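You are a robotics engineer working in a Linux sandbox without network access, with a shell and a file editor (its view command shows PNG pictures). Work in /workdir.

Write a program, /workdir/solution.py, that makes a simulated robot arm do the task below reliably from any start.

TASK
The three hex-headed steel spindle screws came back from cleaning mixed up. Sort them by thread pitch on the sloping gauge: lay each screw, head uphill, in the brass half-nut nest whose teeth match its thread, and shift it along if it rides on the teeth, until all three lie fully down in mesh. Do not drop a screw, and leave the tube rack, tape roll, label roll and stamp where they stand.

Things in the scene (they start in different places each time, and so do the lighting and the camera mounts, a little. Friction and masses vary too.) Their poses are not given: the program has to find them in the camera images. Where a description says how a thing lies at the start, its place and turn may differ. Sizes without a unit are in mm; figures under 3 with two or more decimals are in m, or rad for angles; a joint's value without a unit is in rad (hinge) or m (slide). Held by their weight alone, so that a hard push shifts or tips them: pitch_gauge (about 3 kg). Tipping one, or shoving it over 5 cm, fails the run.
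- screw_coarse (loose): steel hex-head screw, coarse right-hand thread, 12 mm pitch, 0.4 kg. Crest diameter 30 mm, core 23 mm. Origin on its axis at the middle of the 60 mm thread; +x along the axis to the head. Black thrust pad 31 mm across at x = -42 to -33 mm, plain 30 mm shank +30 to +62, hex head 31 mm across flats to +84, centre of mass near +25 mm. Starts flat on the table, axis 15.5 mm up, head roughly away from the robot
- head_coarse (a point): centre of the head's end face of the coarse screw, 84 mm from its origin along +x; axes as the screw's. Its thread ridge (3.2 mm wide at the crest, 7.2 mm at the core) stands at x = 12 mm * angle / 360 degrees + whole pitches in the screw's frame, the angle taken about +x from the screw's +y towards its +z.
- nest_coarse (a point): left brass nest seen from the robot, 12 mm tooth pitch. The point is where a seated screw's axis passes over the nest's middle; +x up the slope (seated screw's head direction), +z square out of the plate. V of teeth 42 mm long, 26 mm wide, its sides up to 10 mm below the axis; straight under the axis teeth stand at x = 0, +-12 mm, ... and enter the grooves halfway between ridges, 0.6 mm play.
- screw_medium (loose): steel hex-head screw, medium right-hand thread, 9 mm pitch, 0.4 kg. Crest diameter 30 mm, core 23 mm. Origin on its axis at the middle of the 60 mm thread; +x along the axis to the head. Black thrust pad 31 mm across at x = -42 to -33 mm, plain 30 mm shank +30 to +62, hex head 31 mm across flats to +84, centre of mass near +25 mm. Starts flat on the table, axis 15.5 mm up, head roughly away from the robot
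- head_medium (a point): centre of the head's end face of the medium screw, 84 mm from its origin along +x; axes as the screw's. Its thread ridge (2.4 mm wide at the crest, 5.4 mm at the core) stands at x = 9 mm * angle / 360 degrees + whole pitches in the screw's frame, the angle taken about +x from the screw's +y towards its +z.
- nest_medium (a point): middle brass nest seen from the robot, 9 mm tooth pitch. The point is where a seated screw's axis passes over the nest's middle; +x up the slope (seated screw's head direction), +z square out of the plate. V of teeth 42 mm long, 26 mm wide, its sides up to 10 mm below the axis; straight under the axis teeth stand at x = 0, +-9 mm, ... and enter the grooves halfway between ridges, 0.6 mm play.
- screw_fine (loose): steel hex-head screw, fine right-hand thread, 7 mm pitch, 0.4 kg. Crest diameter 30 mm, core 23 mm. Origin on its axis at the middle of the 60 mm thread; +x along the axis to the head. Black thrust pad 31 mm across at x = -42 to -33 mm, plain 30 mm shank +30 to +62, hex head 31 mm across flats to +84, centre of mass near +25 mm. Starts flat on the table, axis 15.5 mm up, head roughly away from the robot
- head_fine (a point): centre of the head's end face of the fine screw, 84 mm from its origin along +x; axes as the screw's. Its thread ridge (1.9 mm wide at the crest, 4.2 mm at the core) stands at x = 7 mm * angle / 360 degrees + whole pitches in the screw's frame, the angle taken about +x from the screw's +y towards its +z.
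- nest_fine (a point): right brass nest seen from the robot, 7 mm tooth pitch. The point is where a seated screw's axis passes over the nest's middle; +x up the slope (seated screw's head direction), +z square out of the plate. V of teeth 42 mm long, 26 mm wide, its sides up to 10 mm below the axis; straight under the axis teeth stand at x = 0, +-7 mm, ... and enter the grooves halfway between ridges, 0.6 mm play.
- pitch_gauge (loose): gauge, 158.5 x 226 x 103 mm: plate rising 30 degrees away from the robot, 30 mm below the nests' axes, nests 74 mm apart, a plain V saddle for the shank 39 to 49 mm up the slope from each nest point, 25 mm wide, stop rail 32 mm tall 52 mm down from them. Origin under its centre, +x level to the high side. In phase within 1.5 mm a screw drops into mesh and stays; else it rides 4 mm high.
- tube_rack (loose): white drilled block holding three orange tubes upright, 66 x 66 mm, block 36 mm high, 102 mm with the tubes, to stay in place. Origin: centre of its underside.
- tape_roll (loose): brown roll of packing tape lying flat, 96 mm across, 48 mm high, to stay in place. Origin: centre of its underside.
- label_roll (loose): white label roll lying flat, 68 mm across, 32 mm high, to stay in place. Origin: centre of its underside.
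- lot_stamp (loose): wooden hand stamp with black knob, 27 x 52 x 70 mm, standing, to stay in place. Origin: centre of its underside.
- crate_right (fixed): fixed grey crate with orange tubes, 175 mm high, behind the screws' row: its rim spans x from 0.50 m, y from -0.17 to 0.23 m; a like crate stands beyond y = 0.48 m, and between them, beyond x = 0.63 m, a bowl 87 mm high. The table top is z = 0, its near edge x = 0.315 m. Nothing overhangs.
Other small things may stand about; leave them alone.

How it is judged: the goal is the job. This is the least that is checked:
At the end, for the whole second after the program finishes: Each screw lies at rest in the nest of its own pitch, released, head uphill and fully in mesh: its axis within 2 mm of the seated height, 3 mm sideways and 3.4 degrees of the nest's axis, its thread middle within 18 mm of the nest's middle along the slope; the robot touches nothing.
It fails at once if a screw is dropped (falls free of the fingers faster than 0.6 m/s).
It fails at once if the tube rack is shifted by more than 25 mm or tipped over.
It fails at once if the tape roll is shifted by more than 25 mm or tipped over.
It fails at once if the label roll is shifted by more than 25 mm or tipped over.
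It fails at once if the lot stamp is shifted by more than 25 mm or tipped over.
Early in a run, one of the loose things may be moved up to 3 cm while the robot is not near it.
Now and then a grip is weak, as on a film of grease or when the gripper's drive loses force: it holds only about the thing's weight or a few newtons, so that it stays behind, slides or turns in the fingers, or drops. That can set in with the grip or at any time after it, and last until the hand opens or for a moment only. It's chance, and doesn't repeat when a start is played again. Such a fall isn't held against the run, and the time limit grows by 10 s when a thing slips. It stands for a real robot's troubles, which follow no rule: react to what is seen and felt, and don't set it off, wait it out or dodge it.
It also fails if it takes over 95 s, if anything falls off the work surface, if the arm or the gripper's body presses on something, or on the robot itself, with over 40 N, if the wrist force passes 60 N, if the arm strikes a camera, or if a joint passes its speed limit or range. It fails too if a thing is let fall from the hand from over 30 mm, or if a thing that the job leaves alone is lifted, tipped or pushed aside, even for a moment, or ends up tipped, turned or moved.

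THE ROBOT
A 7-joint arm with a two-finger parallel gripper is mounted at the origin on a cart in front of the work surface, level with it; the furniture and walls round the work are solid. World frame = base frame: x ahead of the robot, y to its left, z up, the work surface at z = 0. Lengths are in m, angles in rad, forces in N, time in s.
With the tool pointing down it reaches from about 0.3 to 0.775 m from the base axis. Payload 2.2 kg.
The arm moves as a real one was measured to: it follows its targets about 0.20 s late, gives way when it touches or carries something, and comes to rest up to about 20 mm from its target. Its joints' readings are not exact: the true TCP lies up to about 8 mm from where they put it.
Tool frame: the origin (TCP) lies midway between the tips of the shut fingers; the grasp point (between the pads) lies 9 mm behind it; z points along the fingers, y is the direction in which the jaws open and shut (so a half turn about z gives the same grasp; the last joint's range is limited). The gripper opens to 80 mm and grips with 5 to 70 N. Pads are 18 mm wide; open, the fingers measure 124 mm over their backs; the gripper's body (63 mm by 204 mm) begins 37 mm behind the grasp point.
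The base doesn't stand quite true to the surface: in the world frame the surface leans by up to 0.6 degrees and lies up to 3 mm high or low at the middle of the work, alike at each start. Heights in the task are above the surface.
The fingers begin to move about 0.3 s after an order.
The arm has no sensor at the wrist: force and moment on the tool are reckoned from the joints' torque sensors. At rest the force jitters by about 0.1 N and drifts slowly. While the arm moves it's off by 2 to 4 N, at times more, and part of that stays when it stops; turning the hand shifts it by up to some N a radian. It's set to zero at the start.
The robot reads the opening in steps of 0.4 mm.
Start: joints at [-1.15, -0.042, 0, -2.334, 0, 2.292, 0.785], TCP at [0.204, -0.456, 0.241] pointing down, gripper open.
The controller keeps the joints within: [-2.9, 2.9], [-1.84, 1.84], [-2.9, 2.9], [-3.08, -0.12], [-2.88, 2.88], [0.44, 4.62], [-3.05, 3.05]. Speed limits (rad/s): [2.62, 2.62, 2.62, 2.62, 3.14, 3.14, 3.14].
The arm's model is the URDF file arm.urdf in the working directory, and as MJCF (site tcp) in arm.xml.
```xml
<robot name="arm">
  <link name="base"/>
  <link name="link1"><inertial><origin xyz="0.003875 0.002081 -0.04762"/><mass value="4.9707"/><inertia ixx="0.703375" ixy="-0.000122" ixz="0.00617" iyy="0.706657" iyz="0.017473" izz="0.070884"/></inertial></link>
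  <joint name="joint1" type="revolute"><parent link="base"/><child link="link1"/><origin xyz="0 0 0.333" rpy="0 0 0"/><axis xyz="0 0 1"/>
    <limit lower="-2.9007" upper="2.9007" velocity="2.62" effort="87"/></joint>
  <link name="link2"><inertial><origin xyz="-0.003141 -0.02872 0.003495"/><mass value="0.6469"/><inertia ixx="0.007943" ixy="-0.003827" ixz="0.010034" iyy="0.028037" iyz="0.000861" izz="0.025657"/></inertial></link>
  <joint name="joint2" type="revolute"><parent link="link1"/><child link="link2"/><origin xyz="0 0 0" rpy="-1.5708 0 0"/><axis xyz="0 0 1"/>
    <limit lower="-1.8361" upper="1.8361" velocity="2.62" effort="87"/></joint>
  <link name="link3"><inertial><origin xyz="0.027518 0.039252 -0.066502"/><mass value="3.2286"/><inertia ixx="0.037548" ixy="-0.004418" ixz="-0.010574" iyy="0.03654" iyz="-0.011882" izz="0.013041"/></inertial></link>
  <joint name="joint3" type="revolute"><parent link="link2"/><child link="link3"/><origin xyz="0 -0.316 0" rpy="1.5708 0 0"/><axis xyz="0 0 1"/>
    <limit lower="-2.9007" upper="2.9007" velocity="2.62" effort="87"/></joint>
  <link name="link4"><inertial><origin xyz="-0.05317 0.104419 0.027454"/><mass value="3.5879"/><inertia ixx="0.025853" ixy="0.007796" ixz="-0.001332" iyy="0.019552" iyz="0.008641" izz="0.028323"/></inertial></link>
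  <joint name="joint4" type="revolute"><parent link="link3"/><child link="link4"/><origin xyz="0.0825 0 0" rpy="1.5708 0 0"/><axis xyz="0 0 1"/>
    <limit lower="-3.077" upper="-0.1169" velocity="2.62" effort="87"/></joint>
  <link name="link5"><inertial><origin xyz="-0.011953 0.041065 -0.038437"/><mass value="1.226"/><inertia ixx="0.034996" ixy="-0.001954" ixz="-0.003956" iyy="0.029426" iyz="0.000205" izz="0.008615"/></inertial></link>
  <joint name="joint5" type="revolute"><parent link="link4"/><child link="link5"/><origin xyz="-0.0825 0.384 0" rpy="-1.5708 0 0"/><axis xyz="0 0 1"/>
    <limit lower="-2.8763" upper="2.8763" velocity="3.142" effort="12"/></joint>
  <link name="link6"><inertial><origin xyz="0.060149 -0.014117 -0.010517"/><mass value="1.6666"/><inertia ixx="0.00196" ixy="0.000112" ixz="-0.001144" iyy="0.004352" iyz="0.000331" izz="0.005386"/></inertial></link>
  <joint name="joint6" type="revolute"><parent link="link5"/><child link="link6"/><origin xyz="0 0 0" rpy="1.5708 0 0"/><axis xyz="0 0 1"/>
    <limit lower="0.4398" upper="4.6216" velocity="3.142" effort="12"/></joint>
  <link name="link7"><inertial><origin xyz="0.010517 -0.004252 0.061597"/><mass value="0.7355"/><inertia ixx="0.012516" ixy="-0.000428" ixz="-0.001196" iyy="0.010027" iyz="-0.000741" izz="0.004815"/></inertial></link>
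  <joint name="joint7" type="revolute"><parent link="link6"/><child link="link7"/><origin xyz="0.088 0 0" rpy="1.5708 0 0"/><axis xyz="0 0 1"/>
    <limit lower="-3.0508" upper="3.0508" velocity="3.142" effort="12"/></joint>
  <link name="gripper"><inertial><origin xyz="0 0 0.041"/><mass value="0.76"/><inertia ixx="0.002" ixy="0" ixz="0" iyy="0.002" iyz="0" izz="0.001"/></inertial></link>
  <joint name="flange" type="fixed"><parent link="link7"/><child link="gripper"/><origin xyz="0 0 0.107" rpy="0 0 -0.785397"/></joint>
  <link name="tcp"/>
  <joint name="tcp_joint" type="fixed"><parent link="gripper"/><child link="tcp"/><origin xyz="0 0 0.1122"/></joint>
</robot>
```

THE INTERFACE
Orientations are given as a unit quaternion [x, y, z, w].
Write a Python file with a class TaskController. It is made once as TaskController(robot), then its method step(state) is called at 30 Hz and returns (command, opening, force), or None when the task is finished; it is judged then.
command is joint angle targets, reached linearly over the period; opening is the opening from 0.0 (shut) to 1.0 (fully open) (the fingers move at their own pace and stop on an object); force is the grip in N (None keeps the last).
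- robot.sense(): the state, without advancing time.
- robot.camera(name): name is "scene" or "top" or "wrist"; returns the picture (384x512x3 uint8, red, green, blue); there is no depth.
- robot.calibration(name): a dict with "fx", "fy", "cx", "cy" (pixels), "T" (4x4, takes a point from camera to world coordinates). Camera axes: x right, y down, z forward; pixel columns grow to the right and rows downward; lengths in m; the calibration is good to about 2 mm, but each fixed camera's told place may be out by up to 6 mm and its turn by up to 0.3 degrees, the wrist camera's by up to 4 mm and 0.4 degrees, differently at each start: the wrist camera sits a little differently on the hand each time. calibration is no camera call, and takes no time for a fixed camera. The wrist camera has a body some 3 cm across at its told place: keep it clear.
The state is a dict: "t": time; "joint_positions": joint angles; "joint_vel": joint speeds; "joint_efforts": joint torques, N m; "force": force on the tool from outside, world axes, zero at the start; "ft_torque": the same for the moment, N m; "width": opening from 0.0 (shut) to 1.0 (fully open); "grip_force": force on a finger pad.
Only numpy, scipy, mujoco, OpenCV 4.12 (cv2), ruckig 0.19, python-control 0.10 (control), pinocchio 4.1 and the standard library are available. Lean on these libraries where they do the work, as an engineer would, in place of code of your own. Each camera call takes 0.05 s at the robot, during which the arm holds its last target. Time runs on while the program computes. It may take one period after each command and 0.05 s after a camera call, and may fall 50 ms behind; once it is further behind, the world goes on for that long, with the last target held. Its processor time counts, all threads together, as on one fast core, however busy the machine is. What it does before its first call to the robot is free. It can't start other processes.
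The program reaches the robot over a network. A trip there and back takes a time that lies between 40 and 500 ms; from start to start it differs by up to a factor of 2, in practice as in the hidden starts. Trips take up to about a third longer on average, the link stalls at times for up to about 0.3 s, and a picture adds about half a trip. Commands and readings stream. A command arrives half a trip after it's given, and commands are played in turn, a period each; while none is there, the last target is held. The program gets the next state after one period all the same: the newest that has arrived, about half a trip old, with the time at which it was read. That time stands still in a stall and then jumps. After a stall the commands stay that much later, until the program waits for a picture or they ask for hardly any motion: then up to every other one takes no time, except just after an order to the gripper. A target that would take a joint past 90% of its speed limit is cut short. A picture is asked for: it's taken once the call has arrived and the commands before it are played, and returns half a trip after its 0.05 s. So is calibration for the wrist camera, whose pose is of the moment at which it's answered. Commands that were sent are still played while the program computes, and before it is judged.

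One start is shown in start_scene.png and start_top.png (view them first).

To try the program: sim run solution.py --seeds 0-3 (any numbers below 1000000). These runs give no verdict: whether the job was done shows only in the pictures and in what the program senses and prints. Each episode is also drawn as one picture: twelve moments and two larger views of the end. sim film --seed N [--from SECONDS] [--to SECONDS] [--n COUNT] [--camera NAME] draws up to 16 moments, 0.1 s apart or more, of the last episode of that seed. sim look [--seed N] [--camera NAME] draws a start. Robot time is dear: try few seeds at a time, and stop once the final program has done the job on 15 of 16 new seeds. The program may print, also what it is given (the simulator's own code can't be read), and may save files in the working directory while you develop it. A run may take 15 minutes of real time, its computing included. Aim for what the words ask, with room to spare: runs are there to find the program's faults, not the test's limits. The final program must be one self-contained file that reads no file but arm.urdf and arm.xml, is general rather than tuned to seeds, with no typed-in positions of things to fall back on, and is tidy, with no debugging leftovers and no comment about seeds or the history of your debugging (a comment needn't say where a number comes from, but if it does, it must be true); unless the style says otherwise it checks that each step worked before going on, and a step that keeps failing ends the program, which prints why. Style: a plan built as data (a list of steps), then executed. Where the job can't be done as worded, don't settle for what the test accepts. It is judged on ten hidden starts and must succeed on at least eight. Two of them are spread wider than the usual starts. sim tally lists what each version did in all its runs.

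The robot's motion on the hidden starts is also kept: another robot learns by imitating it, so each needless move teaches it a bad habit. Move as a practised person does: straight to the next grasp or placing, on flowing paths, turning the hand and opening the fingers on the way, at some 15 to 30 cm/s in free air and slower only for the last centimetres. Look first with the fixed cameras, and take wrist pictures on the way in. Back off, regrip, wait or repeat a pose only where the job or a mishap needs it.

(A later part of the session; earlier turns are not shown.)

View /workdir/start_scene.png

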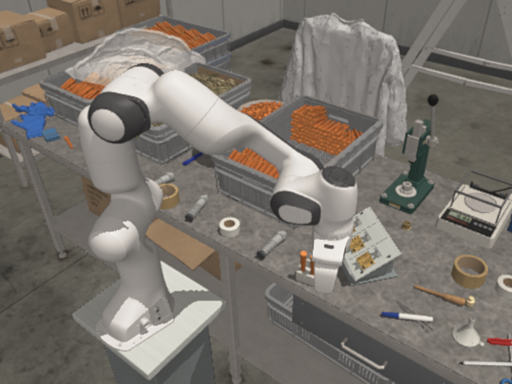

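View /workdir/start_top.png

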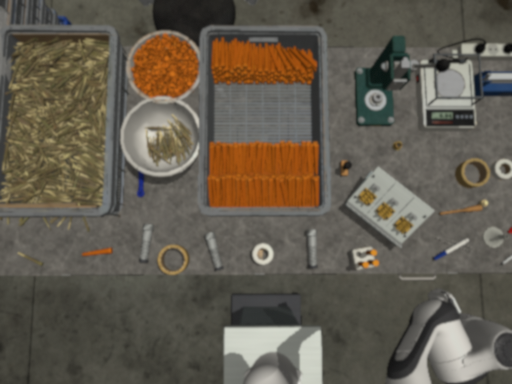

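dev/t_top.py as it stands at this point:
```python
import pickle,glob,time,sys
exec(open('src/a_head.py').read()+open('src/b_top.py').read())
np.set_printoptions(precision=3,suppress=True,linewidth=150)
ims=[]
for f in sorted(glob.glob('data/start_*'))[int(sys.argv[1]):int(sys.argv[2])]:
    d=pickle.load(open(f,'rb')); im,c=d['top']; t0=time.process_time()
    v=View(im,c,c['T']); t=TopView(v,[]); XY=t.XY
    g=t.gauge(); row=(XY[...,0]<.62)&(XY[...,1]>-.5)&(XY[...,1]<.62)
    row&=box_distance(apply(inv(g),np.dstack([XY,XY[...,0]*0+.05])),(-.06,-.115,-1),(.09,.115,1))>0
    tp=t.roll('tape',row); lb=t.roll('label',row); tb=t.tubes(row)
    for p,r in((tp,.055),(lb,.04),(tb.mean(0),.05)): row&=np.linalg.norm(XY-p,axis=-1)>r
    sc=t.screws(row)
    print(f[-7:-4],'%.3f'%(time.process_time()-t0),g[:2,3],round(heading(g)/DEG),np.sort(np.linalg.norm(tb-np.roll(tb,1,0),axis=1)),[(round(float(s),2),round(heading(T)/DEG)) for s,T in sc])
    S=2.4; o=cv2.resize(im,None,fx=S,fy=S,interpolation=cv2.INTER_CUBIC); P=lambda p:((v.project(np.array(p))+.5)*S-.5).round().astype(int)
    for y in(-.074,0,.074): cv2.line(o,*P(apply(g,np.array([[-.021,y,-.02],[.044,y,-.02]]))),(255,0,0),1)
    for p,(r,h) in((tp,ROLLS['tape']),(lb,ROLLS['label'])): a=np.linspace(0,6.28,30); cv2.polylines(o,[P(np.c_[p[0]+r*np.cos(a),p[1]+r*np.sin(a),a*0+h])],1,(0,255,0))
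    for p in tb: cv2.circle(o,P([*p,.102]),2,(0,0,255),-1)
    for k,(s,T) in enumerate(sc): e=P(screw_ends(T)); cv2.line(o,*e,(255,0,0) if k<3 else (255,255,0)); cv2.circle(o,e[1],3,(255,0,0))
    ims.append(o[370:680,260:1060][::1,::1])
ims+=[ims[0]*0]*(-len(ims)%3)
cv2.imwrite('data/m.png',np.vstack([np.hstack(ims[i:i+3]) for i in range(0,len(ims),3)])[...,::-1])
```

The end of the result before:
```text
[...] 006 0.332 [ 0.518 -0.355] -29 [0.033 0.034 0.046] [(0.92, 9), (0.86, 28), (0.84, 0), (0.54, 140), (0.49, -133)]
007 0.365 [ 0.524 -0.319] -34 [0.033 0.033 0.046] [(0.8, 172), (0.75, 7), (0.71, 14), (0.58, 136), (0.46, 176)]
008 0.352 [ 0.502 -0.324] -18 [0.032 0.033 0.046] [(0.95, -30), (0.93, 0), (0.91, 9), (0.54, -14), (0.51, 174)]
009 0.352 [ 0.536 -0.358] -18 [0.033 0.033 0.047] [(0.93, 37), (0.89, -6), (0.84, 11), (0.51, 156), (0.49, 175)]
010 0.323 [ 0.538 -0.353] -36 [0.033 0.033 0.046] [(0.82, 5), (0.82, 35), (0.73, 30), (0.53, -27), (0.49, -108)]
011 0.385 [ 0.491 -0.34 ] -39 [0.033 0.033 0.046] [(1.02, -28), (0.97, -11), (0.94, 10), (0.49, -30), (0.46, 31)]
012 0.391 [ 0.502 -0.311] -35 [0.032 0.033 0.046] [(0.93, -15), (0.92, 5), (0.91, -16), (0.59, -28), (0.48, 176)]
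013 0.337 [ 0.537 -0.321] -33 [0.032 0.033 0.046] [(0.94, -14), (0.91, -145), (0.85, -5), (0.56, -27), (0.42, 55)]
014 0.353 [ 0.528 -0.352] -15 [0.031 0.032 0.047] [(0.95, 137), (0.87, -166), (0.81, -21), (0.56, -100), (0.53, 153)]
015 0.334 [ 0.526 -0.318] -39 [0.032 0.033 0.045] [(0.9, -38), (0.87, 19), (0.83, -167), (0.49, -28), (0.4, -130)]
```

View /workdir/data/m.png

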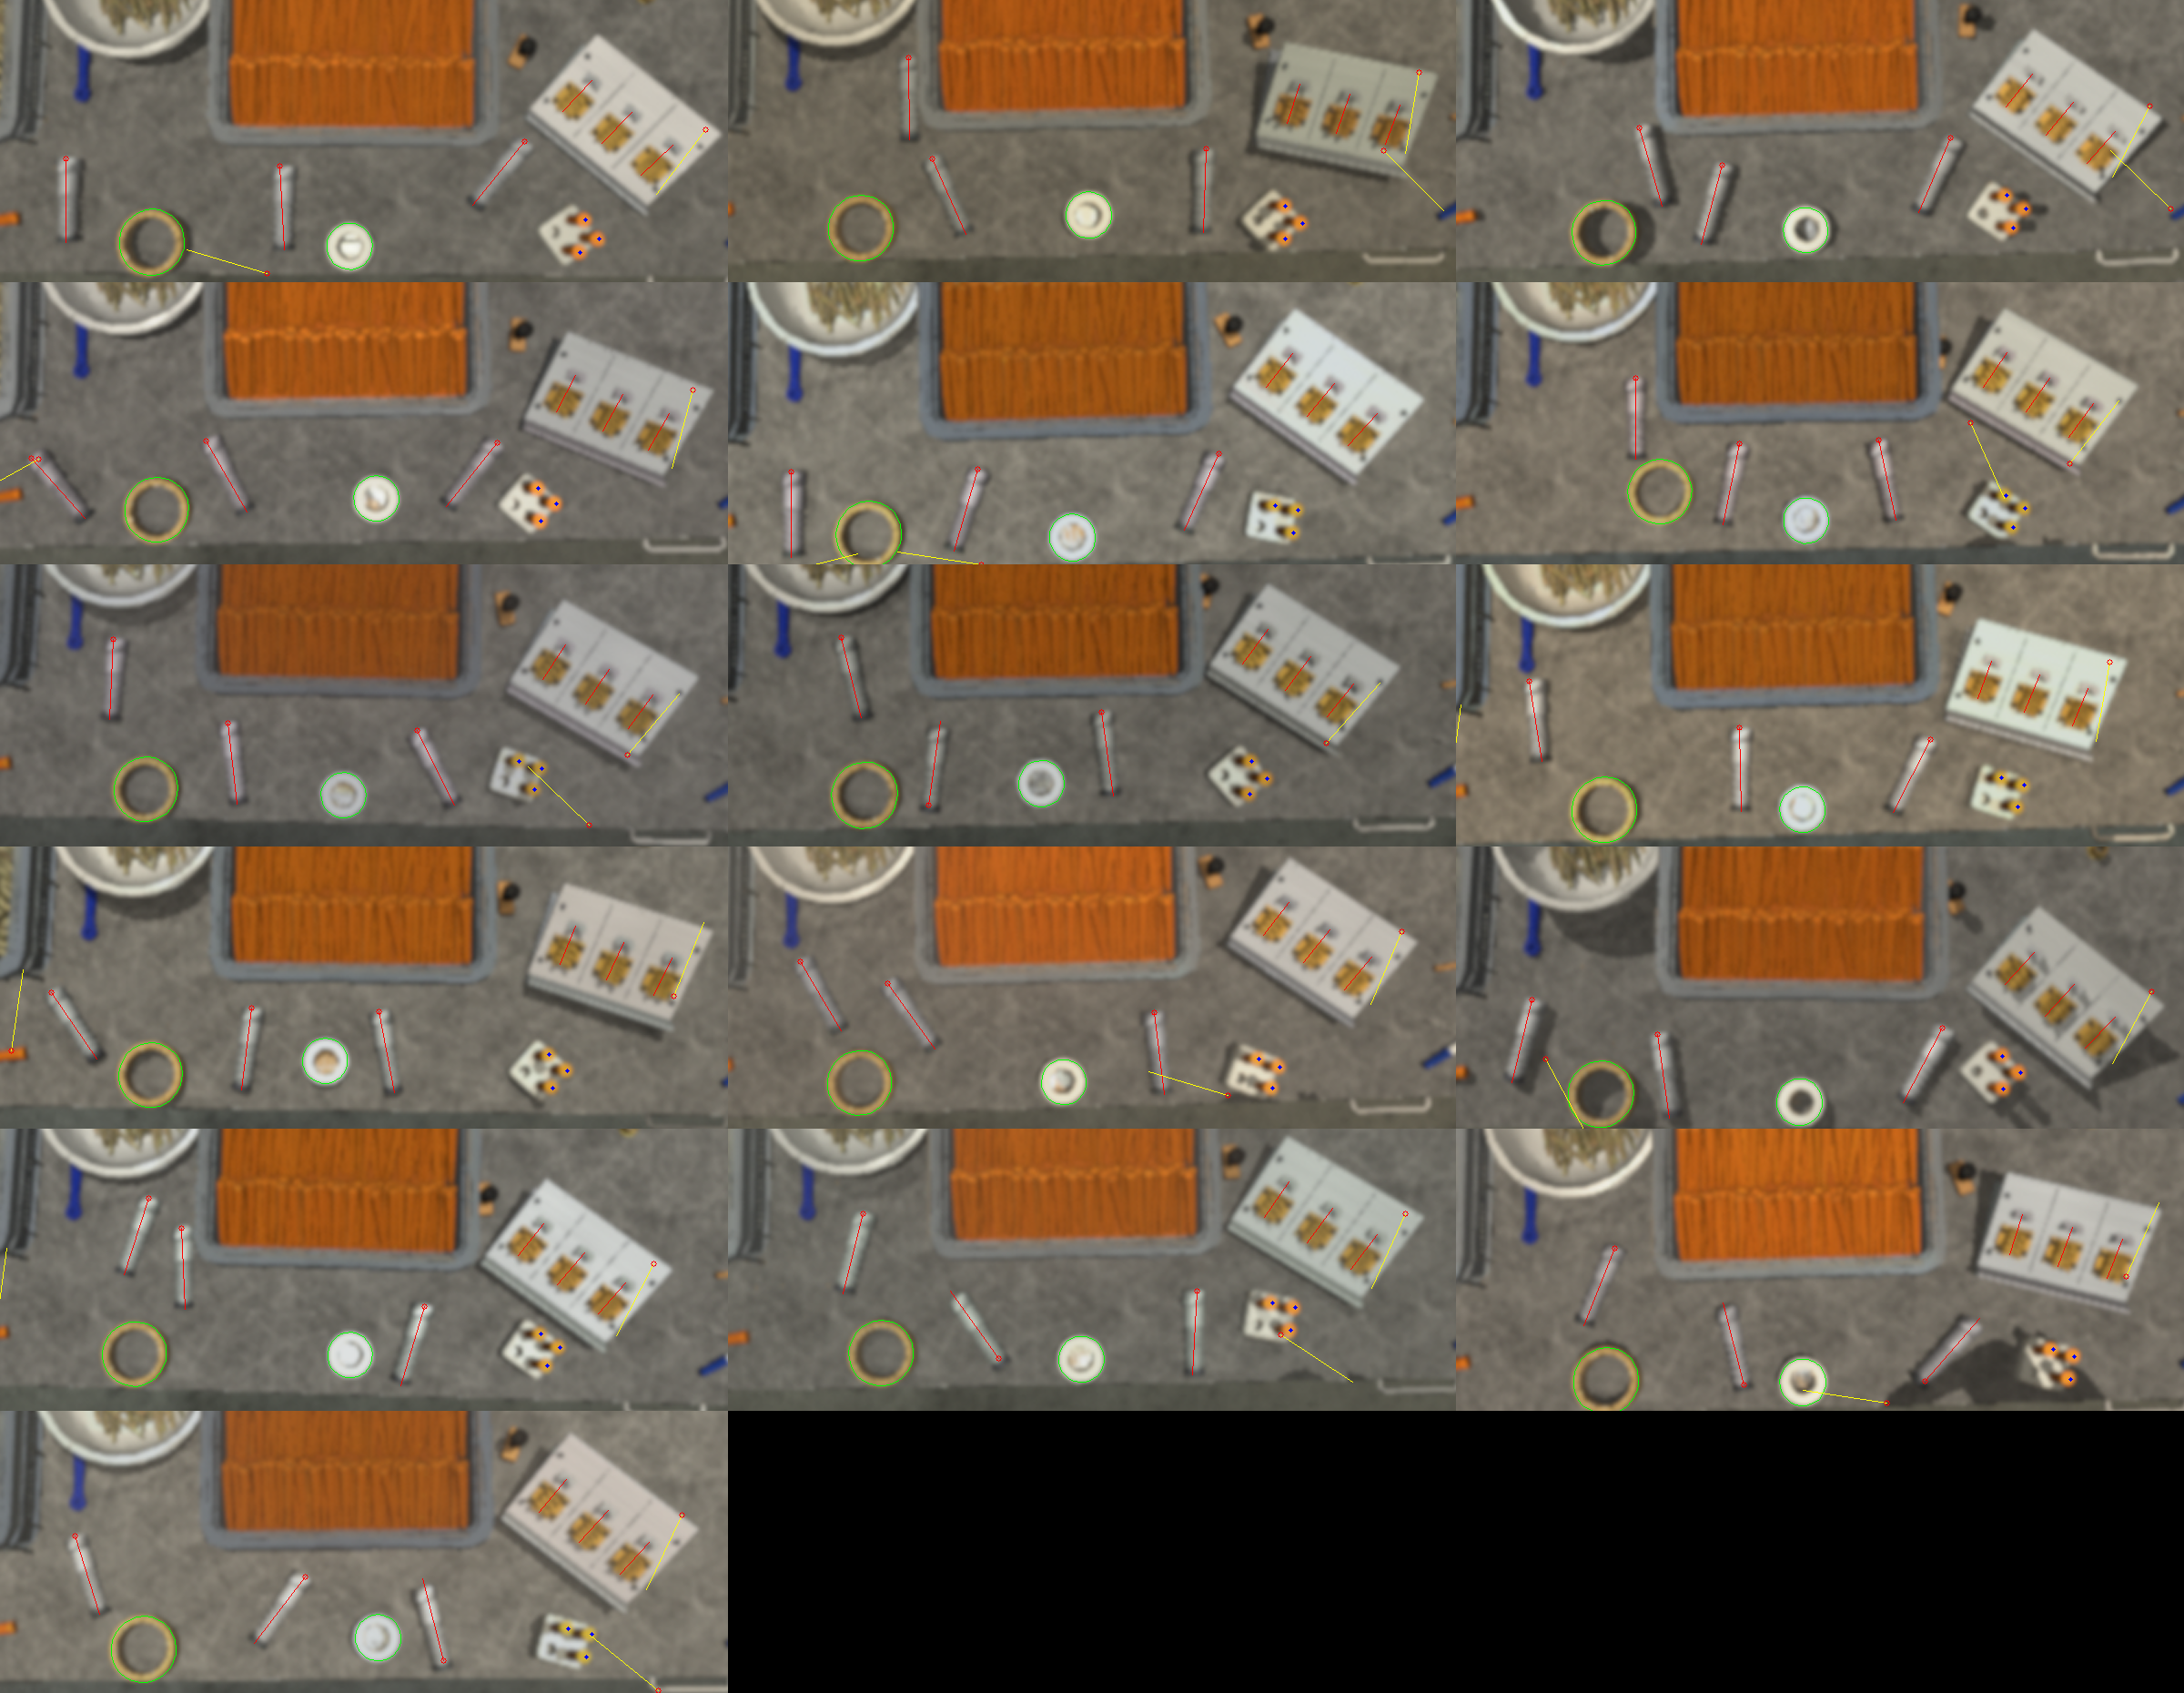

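```bash
cd /workdir; python3 -c "
import pickle,cv2,numpy as np
log,pics=pickle.load(open('data/p1.pkl','rb'))
P={p[0]:p[1] for p in pics}
a=cv2.resize(P['g2'][60:340,110:512],None,fx=5,fy=5,interpolation=cv2.INTER_CUBIC)
cv2.imwrite('data/m.png',a[...,::-1])
d=pickle.load(open('data/start_010.pkl','rb'))
import glob
m=np.mean([pickle.load(open(f,'rb'))['wrist'][0] for f in glob.glob('data/start_*')],0).astype(np.uint8)
cv2.imwrite('data/m2.png',np.vstack([cv2.resize(x[270:384,150:512],None,fx=5,fy=5,interpolation=cv2.INTER_NEAREST) for x in (d['wrist'][0],P['g2'],m)])[...,::-1])
"
```

View /workdir/data/m.png

View /workdir/data/m2.png

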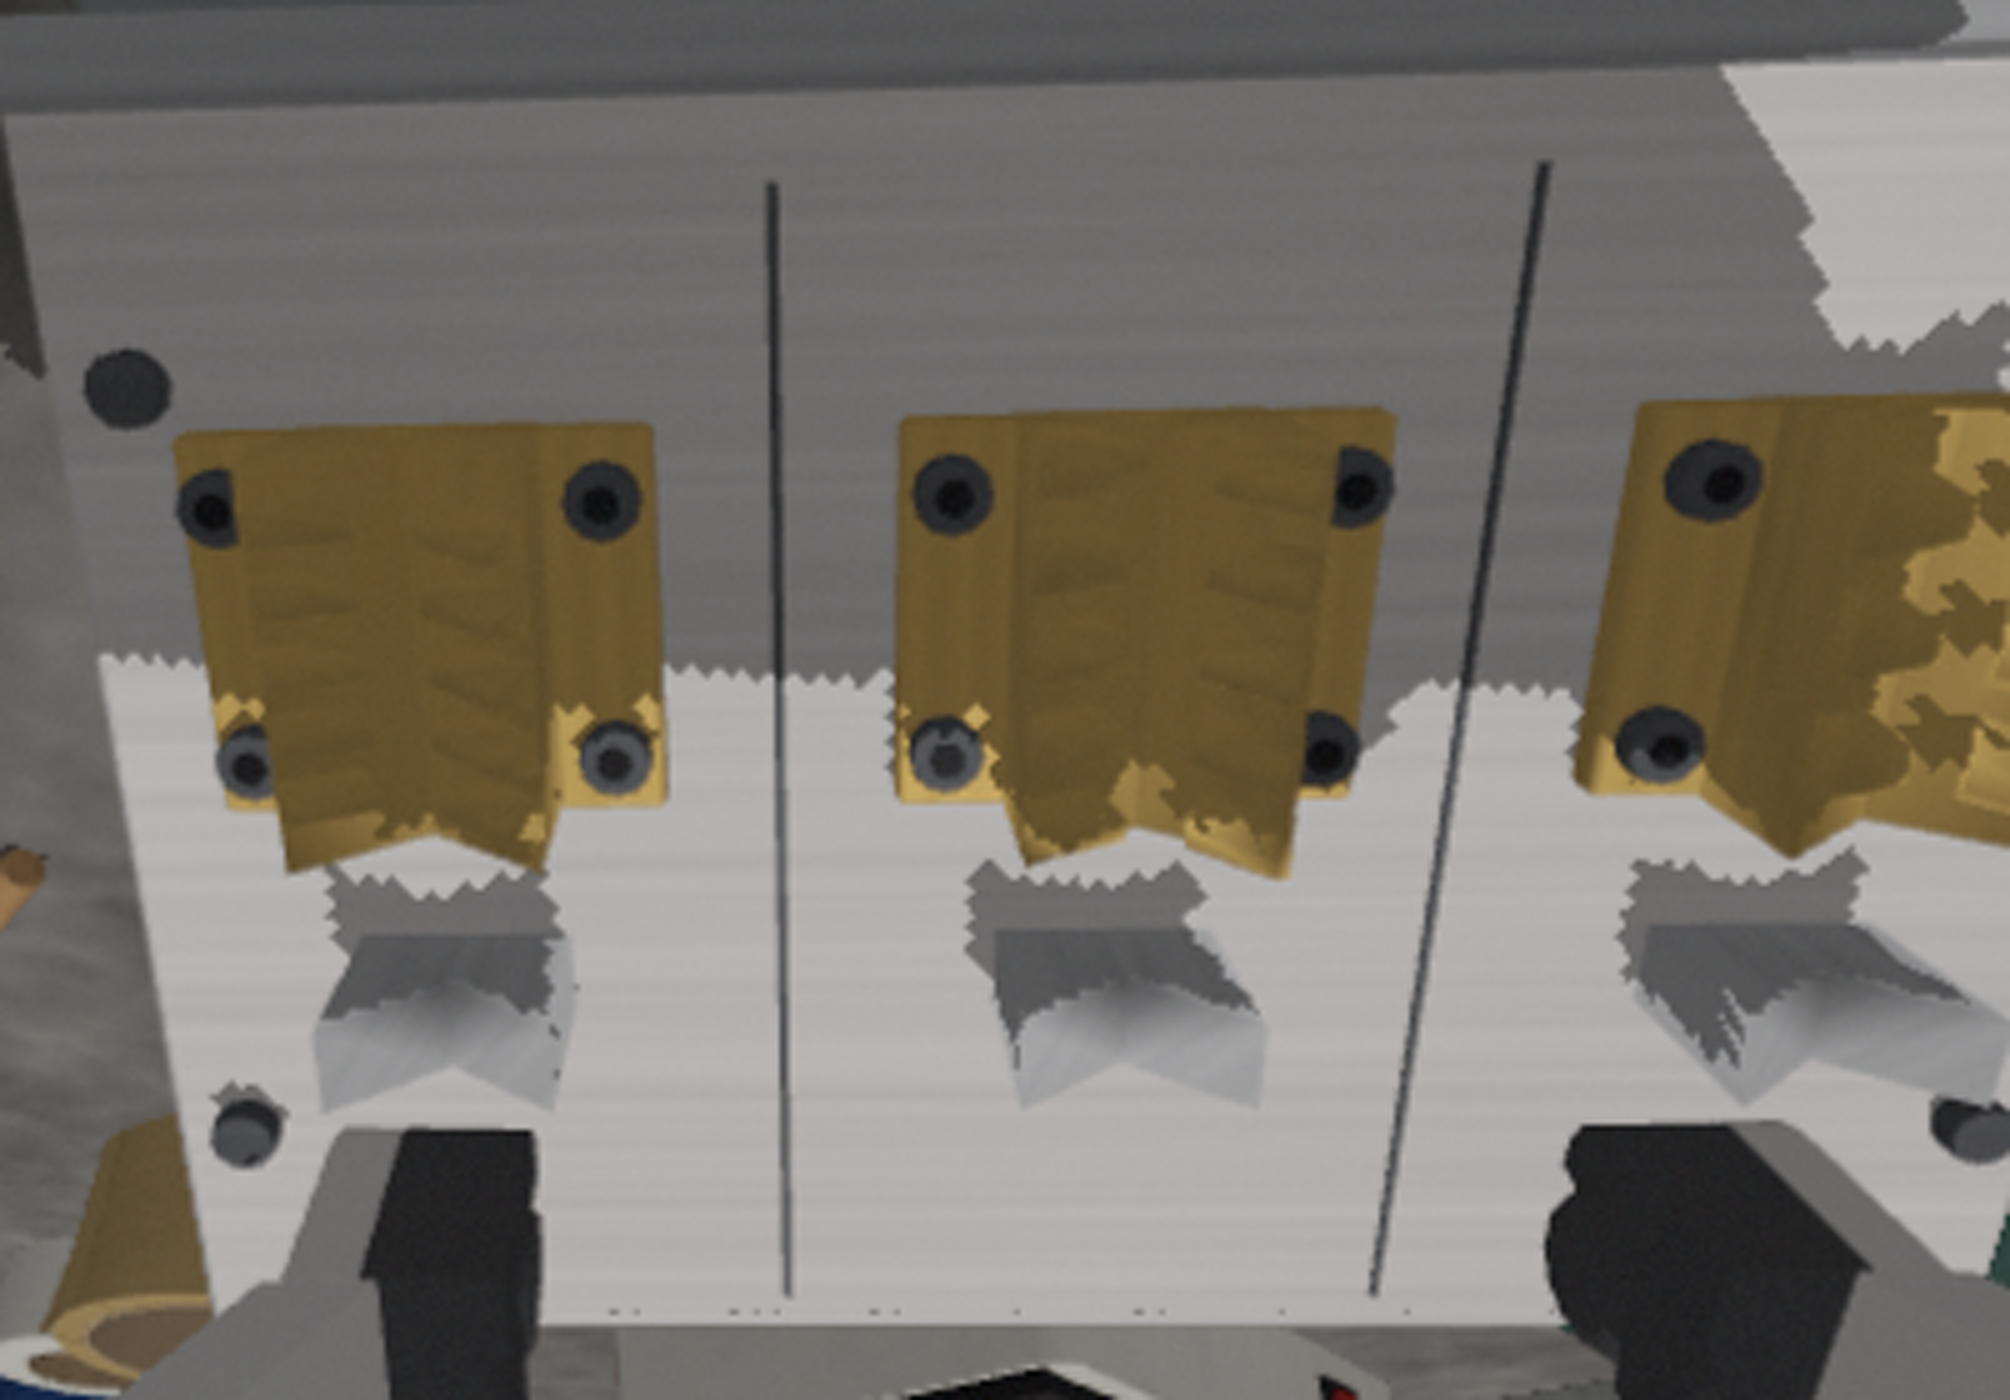

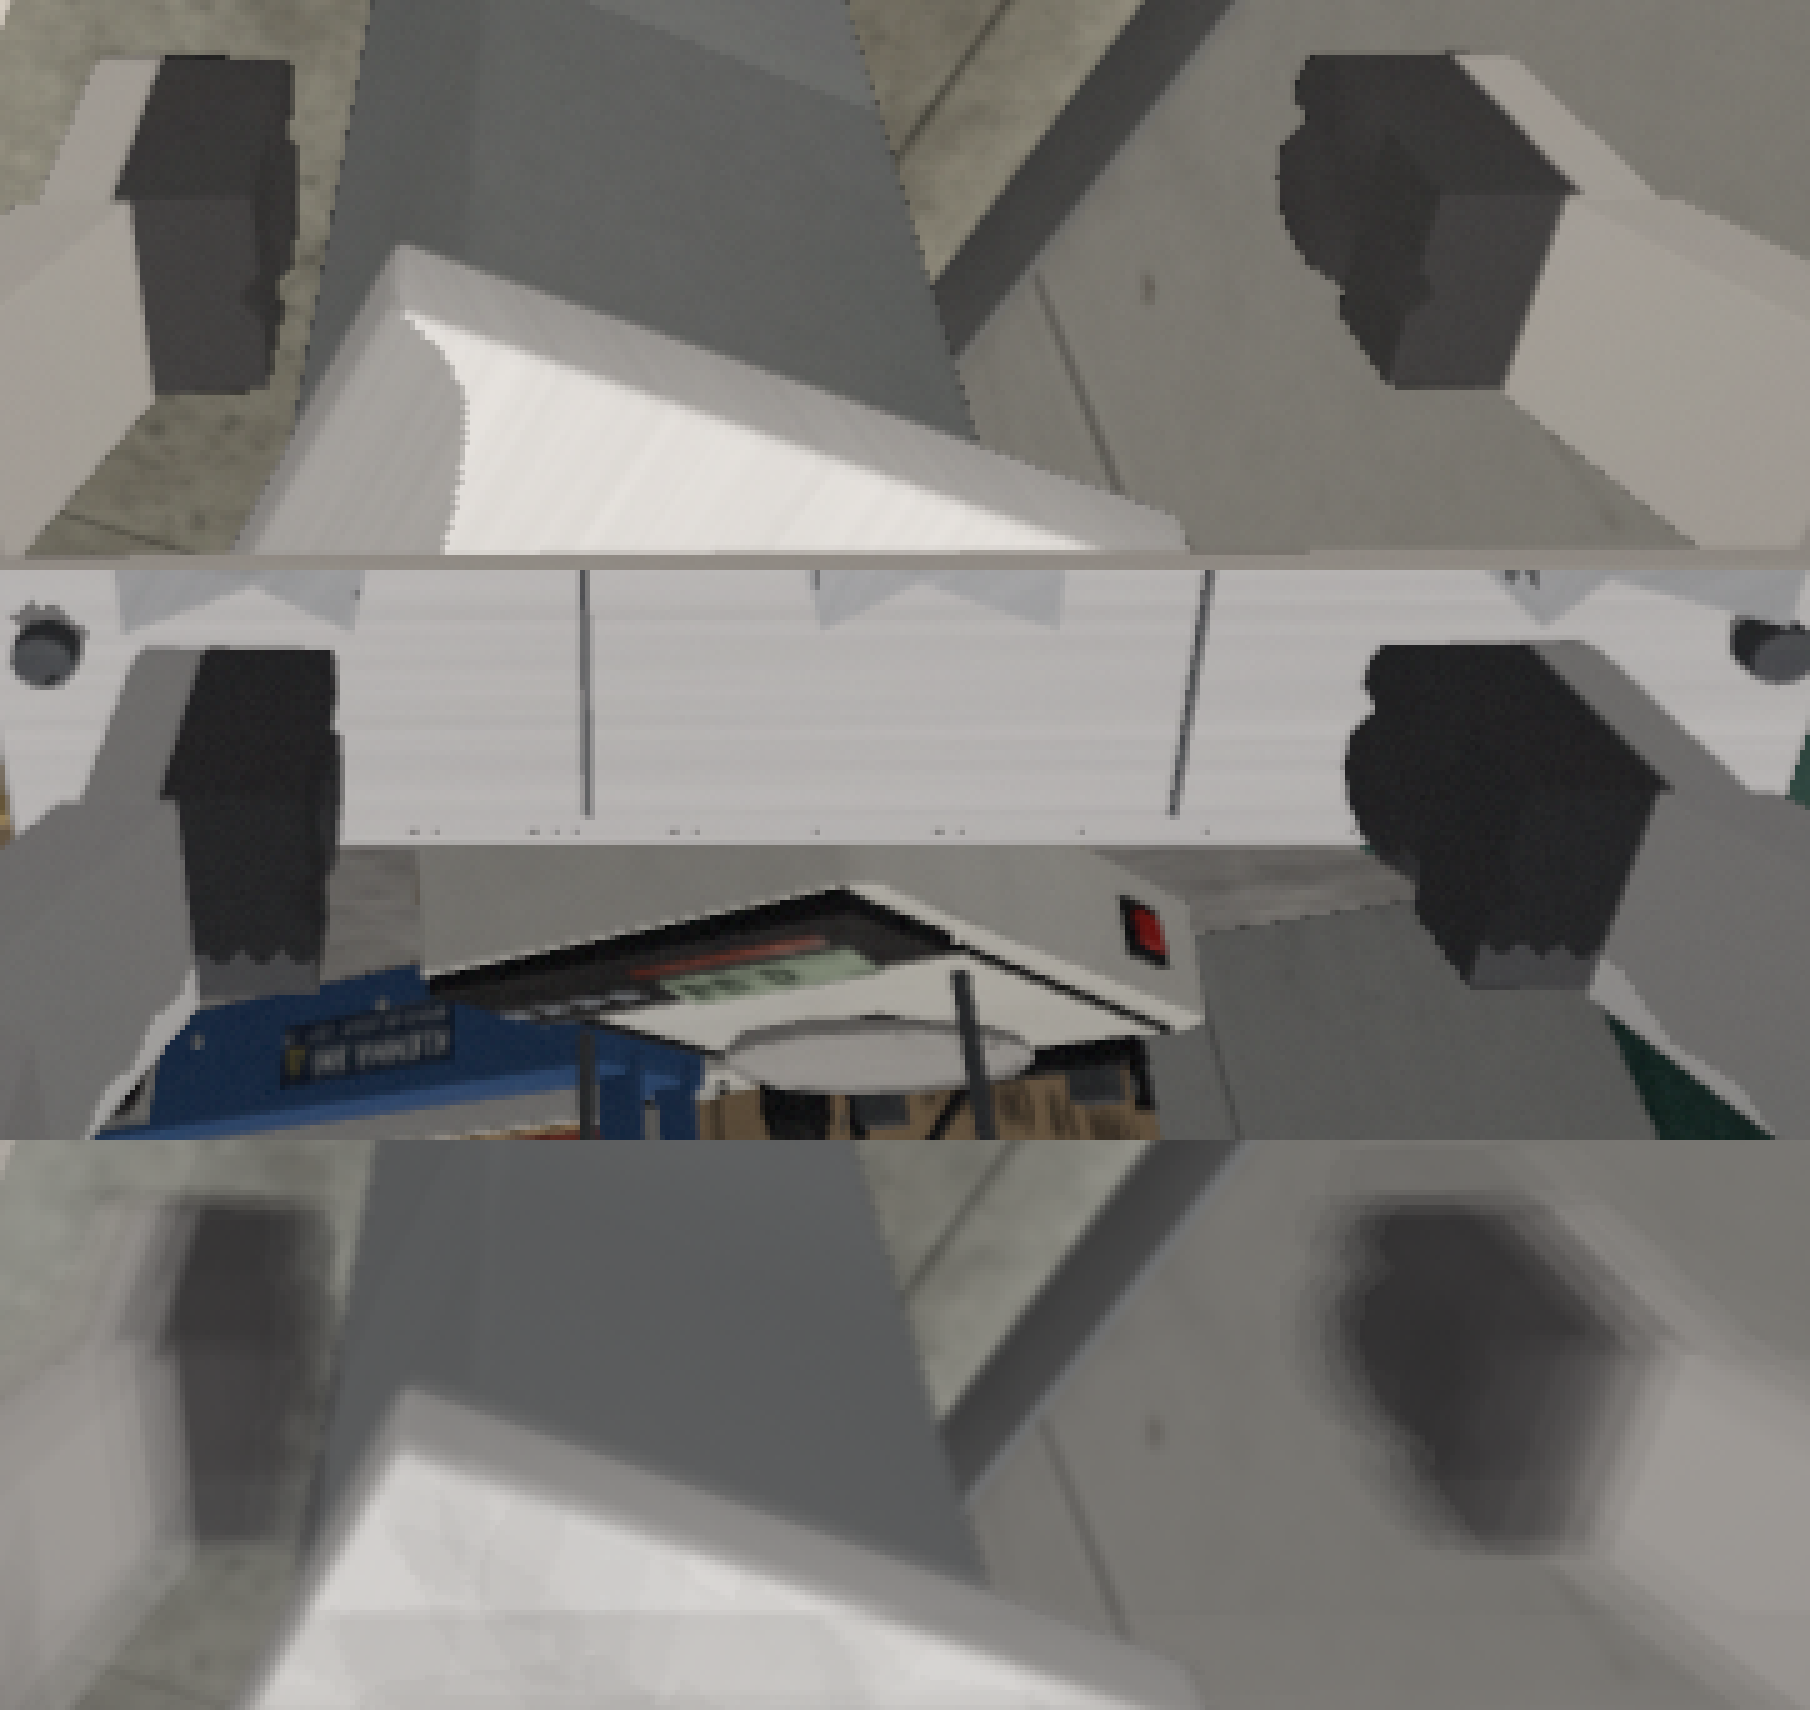

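```bash
cd /workdir; python3 -c "
import pickle,cv2,numpy as np
log,pics=pickle.load(open('data/p1.pkl','rb'))
P={p[0]:p[1] for p in pics}
cv2.imwrite('data/m2.png',np.vstack([cv2.resize(np.clip(x[270:384,150:512]*1.6,0,255).astype(np.uint8),None,fx=5,fy=5,interpolation=cv2.INTER_CUBIC) for x in (P['b3'],P['b4'],P['h1'])])[...,::-1])
"
cat > dev/ba.py <<'E'
import pickle,glob,time,sys
exec(open('src/a_head.py').read())
from scipy.optimize import least_squares
np.set_printoptions(precision=2,suppress=True,linewidth=150)
log,pics=pickle.load(open('data/p1.pkl','rb')); P={p[0]:View(p[1],p[2],p[2]['T']) for p in pics}
# hand-picked in the 5x crop of g2
z=lambda u,v:((u+.5)/5-.5+110,(v+.5)/5-.5+60)
def model(g):
    a,b,zs,x1,x2,c,zp,l0,l1,ly=g
    pts=[(sx*a,y+sy*b,zs) for y in(-74,0,74) for sy in(-1,1) for sx in(-1,1)]+[(x,s*c,zp) for s in(-1,1) for x in(x1,x2)]+[(x,s*ly,-30) for s in(-1,1) for x in(l0,l1)]
    return np.array(pts)*MM
g0=np.array([15,18,-24,-25,65,105,-28,-48,95,37.])
obs2={0:(212,511),1:(249,767),2:(601,505),3:(614,763),4:(954,497),5:(945,760),6:(1357,489),7:(1324,755),8:(1722,483),9:(1668,748),12:(128,389),13:(246,1132),16:(772,183),17:(788,1296),18:(1545,161),19:(1373,1296)}
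G0=pose((.527,-.352,.07),(0,0,-40*DEG))@turn(y=-SLOPE)
k=list(obs2); uv=np.array([z(*obs2[i]) for i in k])
r=least_squares(lambda x:np.r_[(P['g2'].project(apply(G0@pose(x[:3],x[3:6]),model(x[6:])[k]))-uv).ravel(),(x[6:]-g0)*.02],np.r_[np.zeros(6),g0]); print(r.x[:6]*1000,r.x[6:],np.std(r.fun))
G=G0@pose(r.x[:3],r.x[3:6]); g=r.x[6:]; names=['g1','g2','g3','h0','h1','h2']; poses={n:G.copy() for n in names}
for it in range(3):
  O={}
  for n in names:
    v=P[n]; gr=v.grey(); uv=v.project(apply(poses[n],model(g))); o={}
    for i,p in enumerate(uv[:16]):
        if not v.shows(p,10): continue
        dist=(inv(v.T)@np.r_[apply(poses[n],model(g)[i]),1])[2]; rad=(1.7 if i<12 else 4)*MM*289/dist
        s=blur(gr,rad*1.3)-blur(gr,rad*.6); R=5 if it==0 else 2; a,b=np.round(p).astype(int); c,val=peaks(s[b-R-1:b+R+2,a-R-1:a+R+2],3,.12)
        if len(c): o[i]=c[0]+(a-R-1,b-R-1)
    if n=='g2': o.update({i:np.array(z(*obs2[i])) for i in range(16,20)})
    O[n]=o
  def res(x):
    return np.concatenate([(P[n].project(apply(poses[n]@pose(x[10+6*j:13+6*j],x[13+6*j:16+6*j]),model(x[:10])[list(O[n])]))-np.array(list(O[n].values()))).ravel() for j,n in enumerate(names)]+[x[10:]*20])
  r=least_squares(res,np.r_[g,np.zeros(6*len(names))],loss='cauchy',f_scale=.3,x_scale='jac'); g=r.x[:10]; print(g,np.median(np.abs(r.fun[:-36])))
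  for j,n in enumerate(names): poses[n]=poses[n]@pose(r.x[10+6*j:13+6*j],r.x[13+6*j:16+6*j])
for n in names: print(n,list(O[n]),twist(inv(poses['g2'])@poses[n])*1000)
print(poses['g2'][:3,3]*1000, np.arcsin(poses['g2'][2,:2])/DEG)
pickle.dump(poses,open('data/gp.pkl','wb'))
ch=Chart((-.075,-.13),(.125,.13),.00025); out=[]
for n in('g1','g2'):
    im=np.exp(ch.draw(P[n],P[n].log,poses[n]@shift(z=-.03))).clip(0,255).astype(np.uint8)
    for x in np.arange(-.07,.125,.01): cv2.putText(im,'%d'%round(x*1000),(int(ch.cell(np.array([x,0]))[0]),12),0,.35,(255,0,0)); im[:20,int(round(ch.cell(np.array([x,0]))[0]))]=(255,0,0)
    out.append(im)
cv2.imwrite('data/m.png',np.hstack(out)[...,::-1])
E
python3 dev/ba.py
```

View /workdir/data/m.png

View /workdir/data/m2.png

```text
[ 4.35 18.88 13.35  6.02 -6.86 16.63] [ 13.99  19.56 -22.04 -25.39  65.4  103.06 -28.62 -43.79  91.87  36.92] 0.1117015670841274
[ 13.99  19.56 -22.04 -25.39  65.01 103.06 -28.62 -43.79  91.87  36.92] 0.8585152565692908
[ 14.05  19.56 -21.51 -25.15  66.77 104.68 -32.44 -43.87  91.84  36.89] 0.060632074789275237
[ 14.06  19.57 -21.5  -25.12  66.96 104.82 -32.7  -43.88  91.87  36.89] 0.061817418955357084
g1 [2] [-0.4   1.68 -0.25 -1.45 -1.83 -0.78]
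g2 [0, 1, 2, 3, 4, 5, 6, 7, 8, 9, 12, 13, 16, 17, 18, 19] [ 0.  0.  0.  0.  0. -0.]
g3 [0, 2, 3, 4, 5, 6, 7, 8, 9, 10, 11, 13, 14, 15] [ 0.75  0.16 -0.13 -3.86 -2.95 -2.64]
h0 [0, 2, 3] [-0.39 -0.95  0.01 -2.81  1.15  8.43]
h1 [3] [-0.49  0.8  -0.42 -1.46 -1.82 -0.75]
h2 [3] [-0.85  0.46 -0.71 -1.45 -1.81 -0.78]
[ 536.92 -335.78   83.87] [30.29 -0.13]
```

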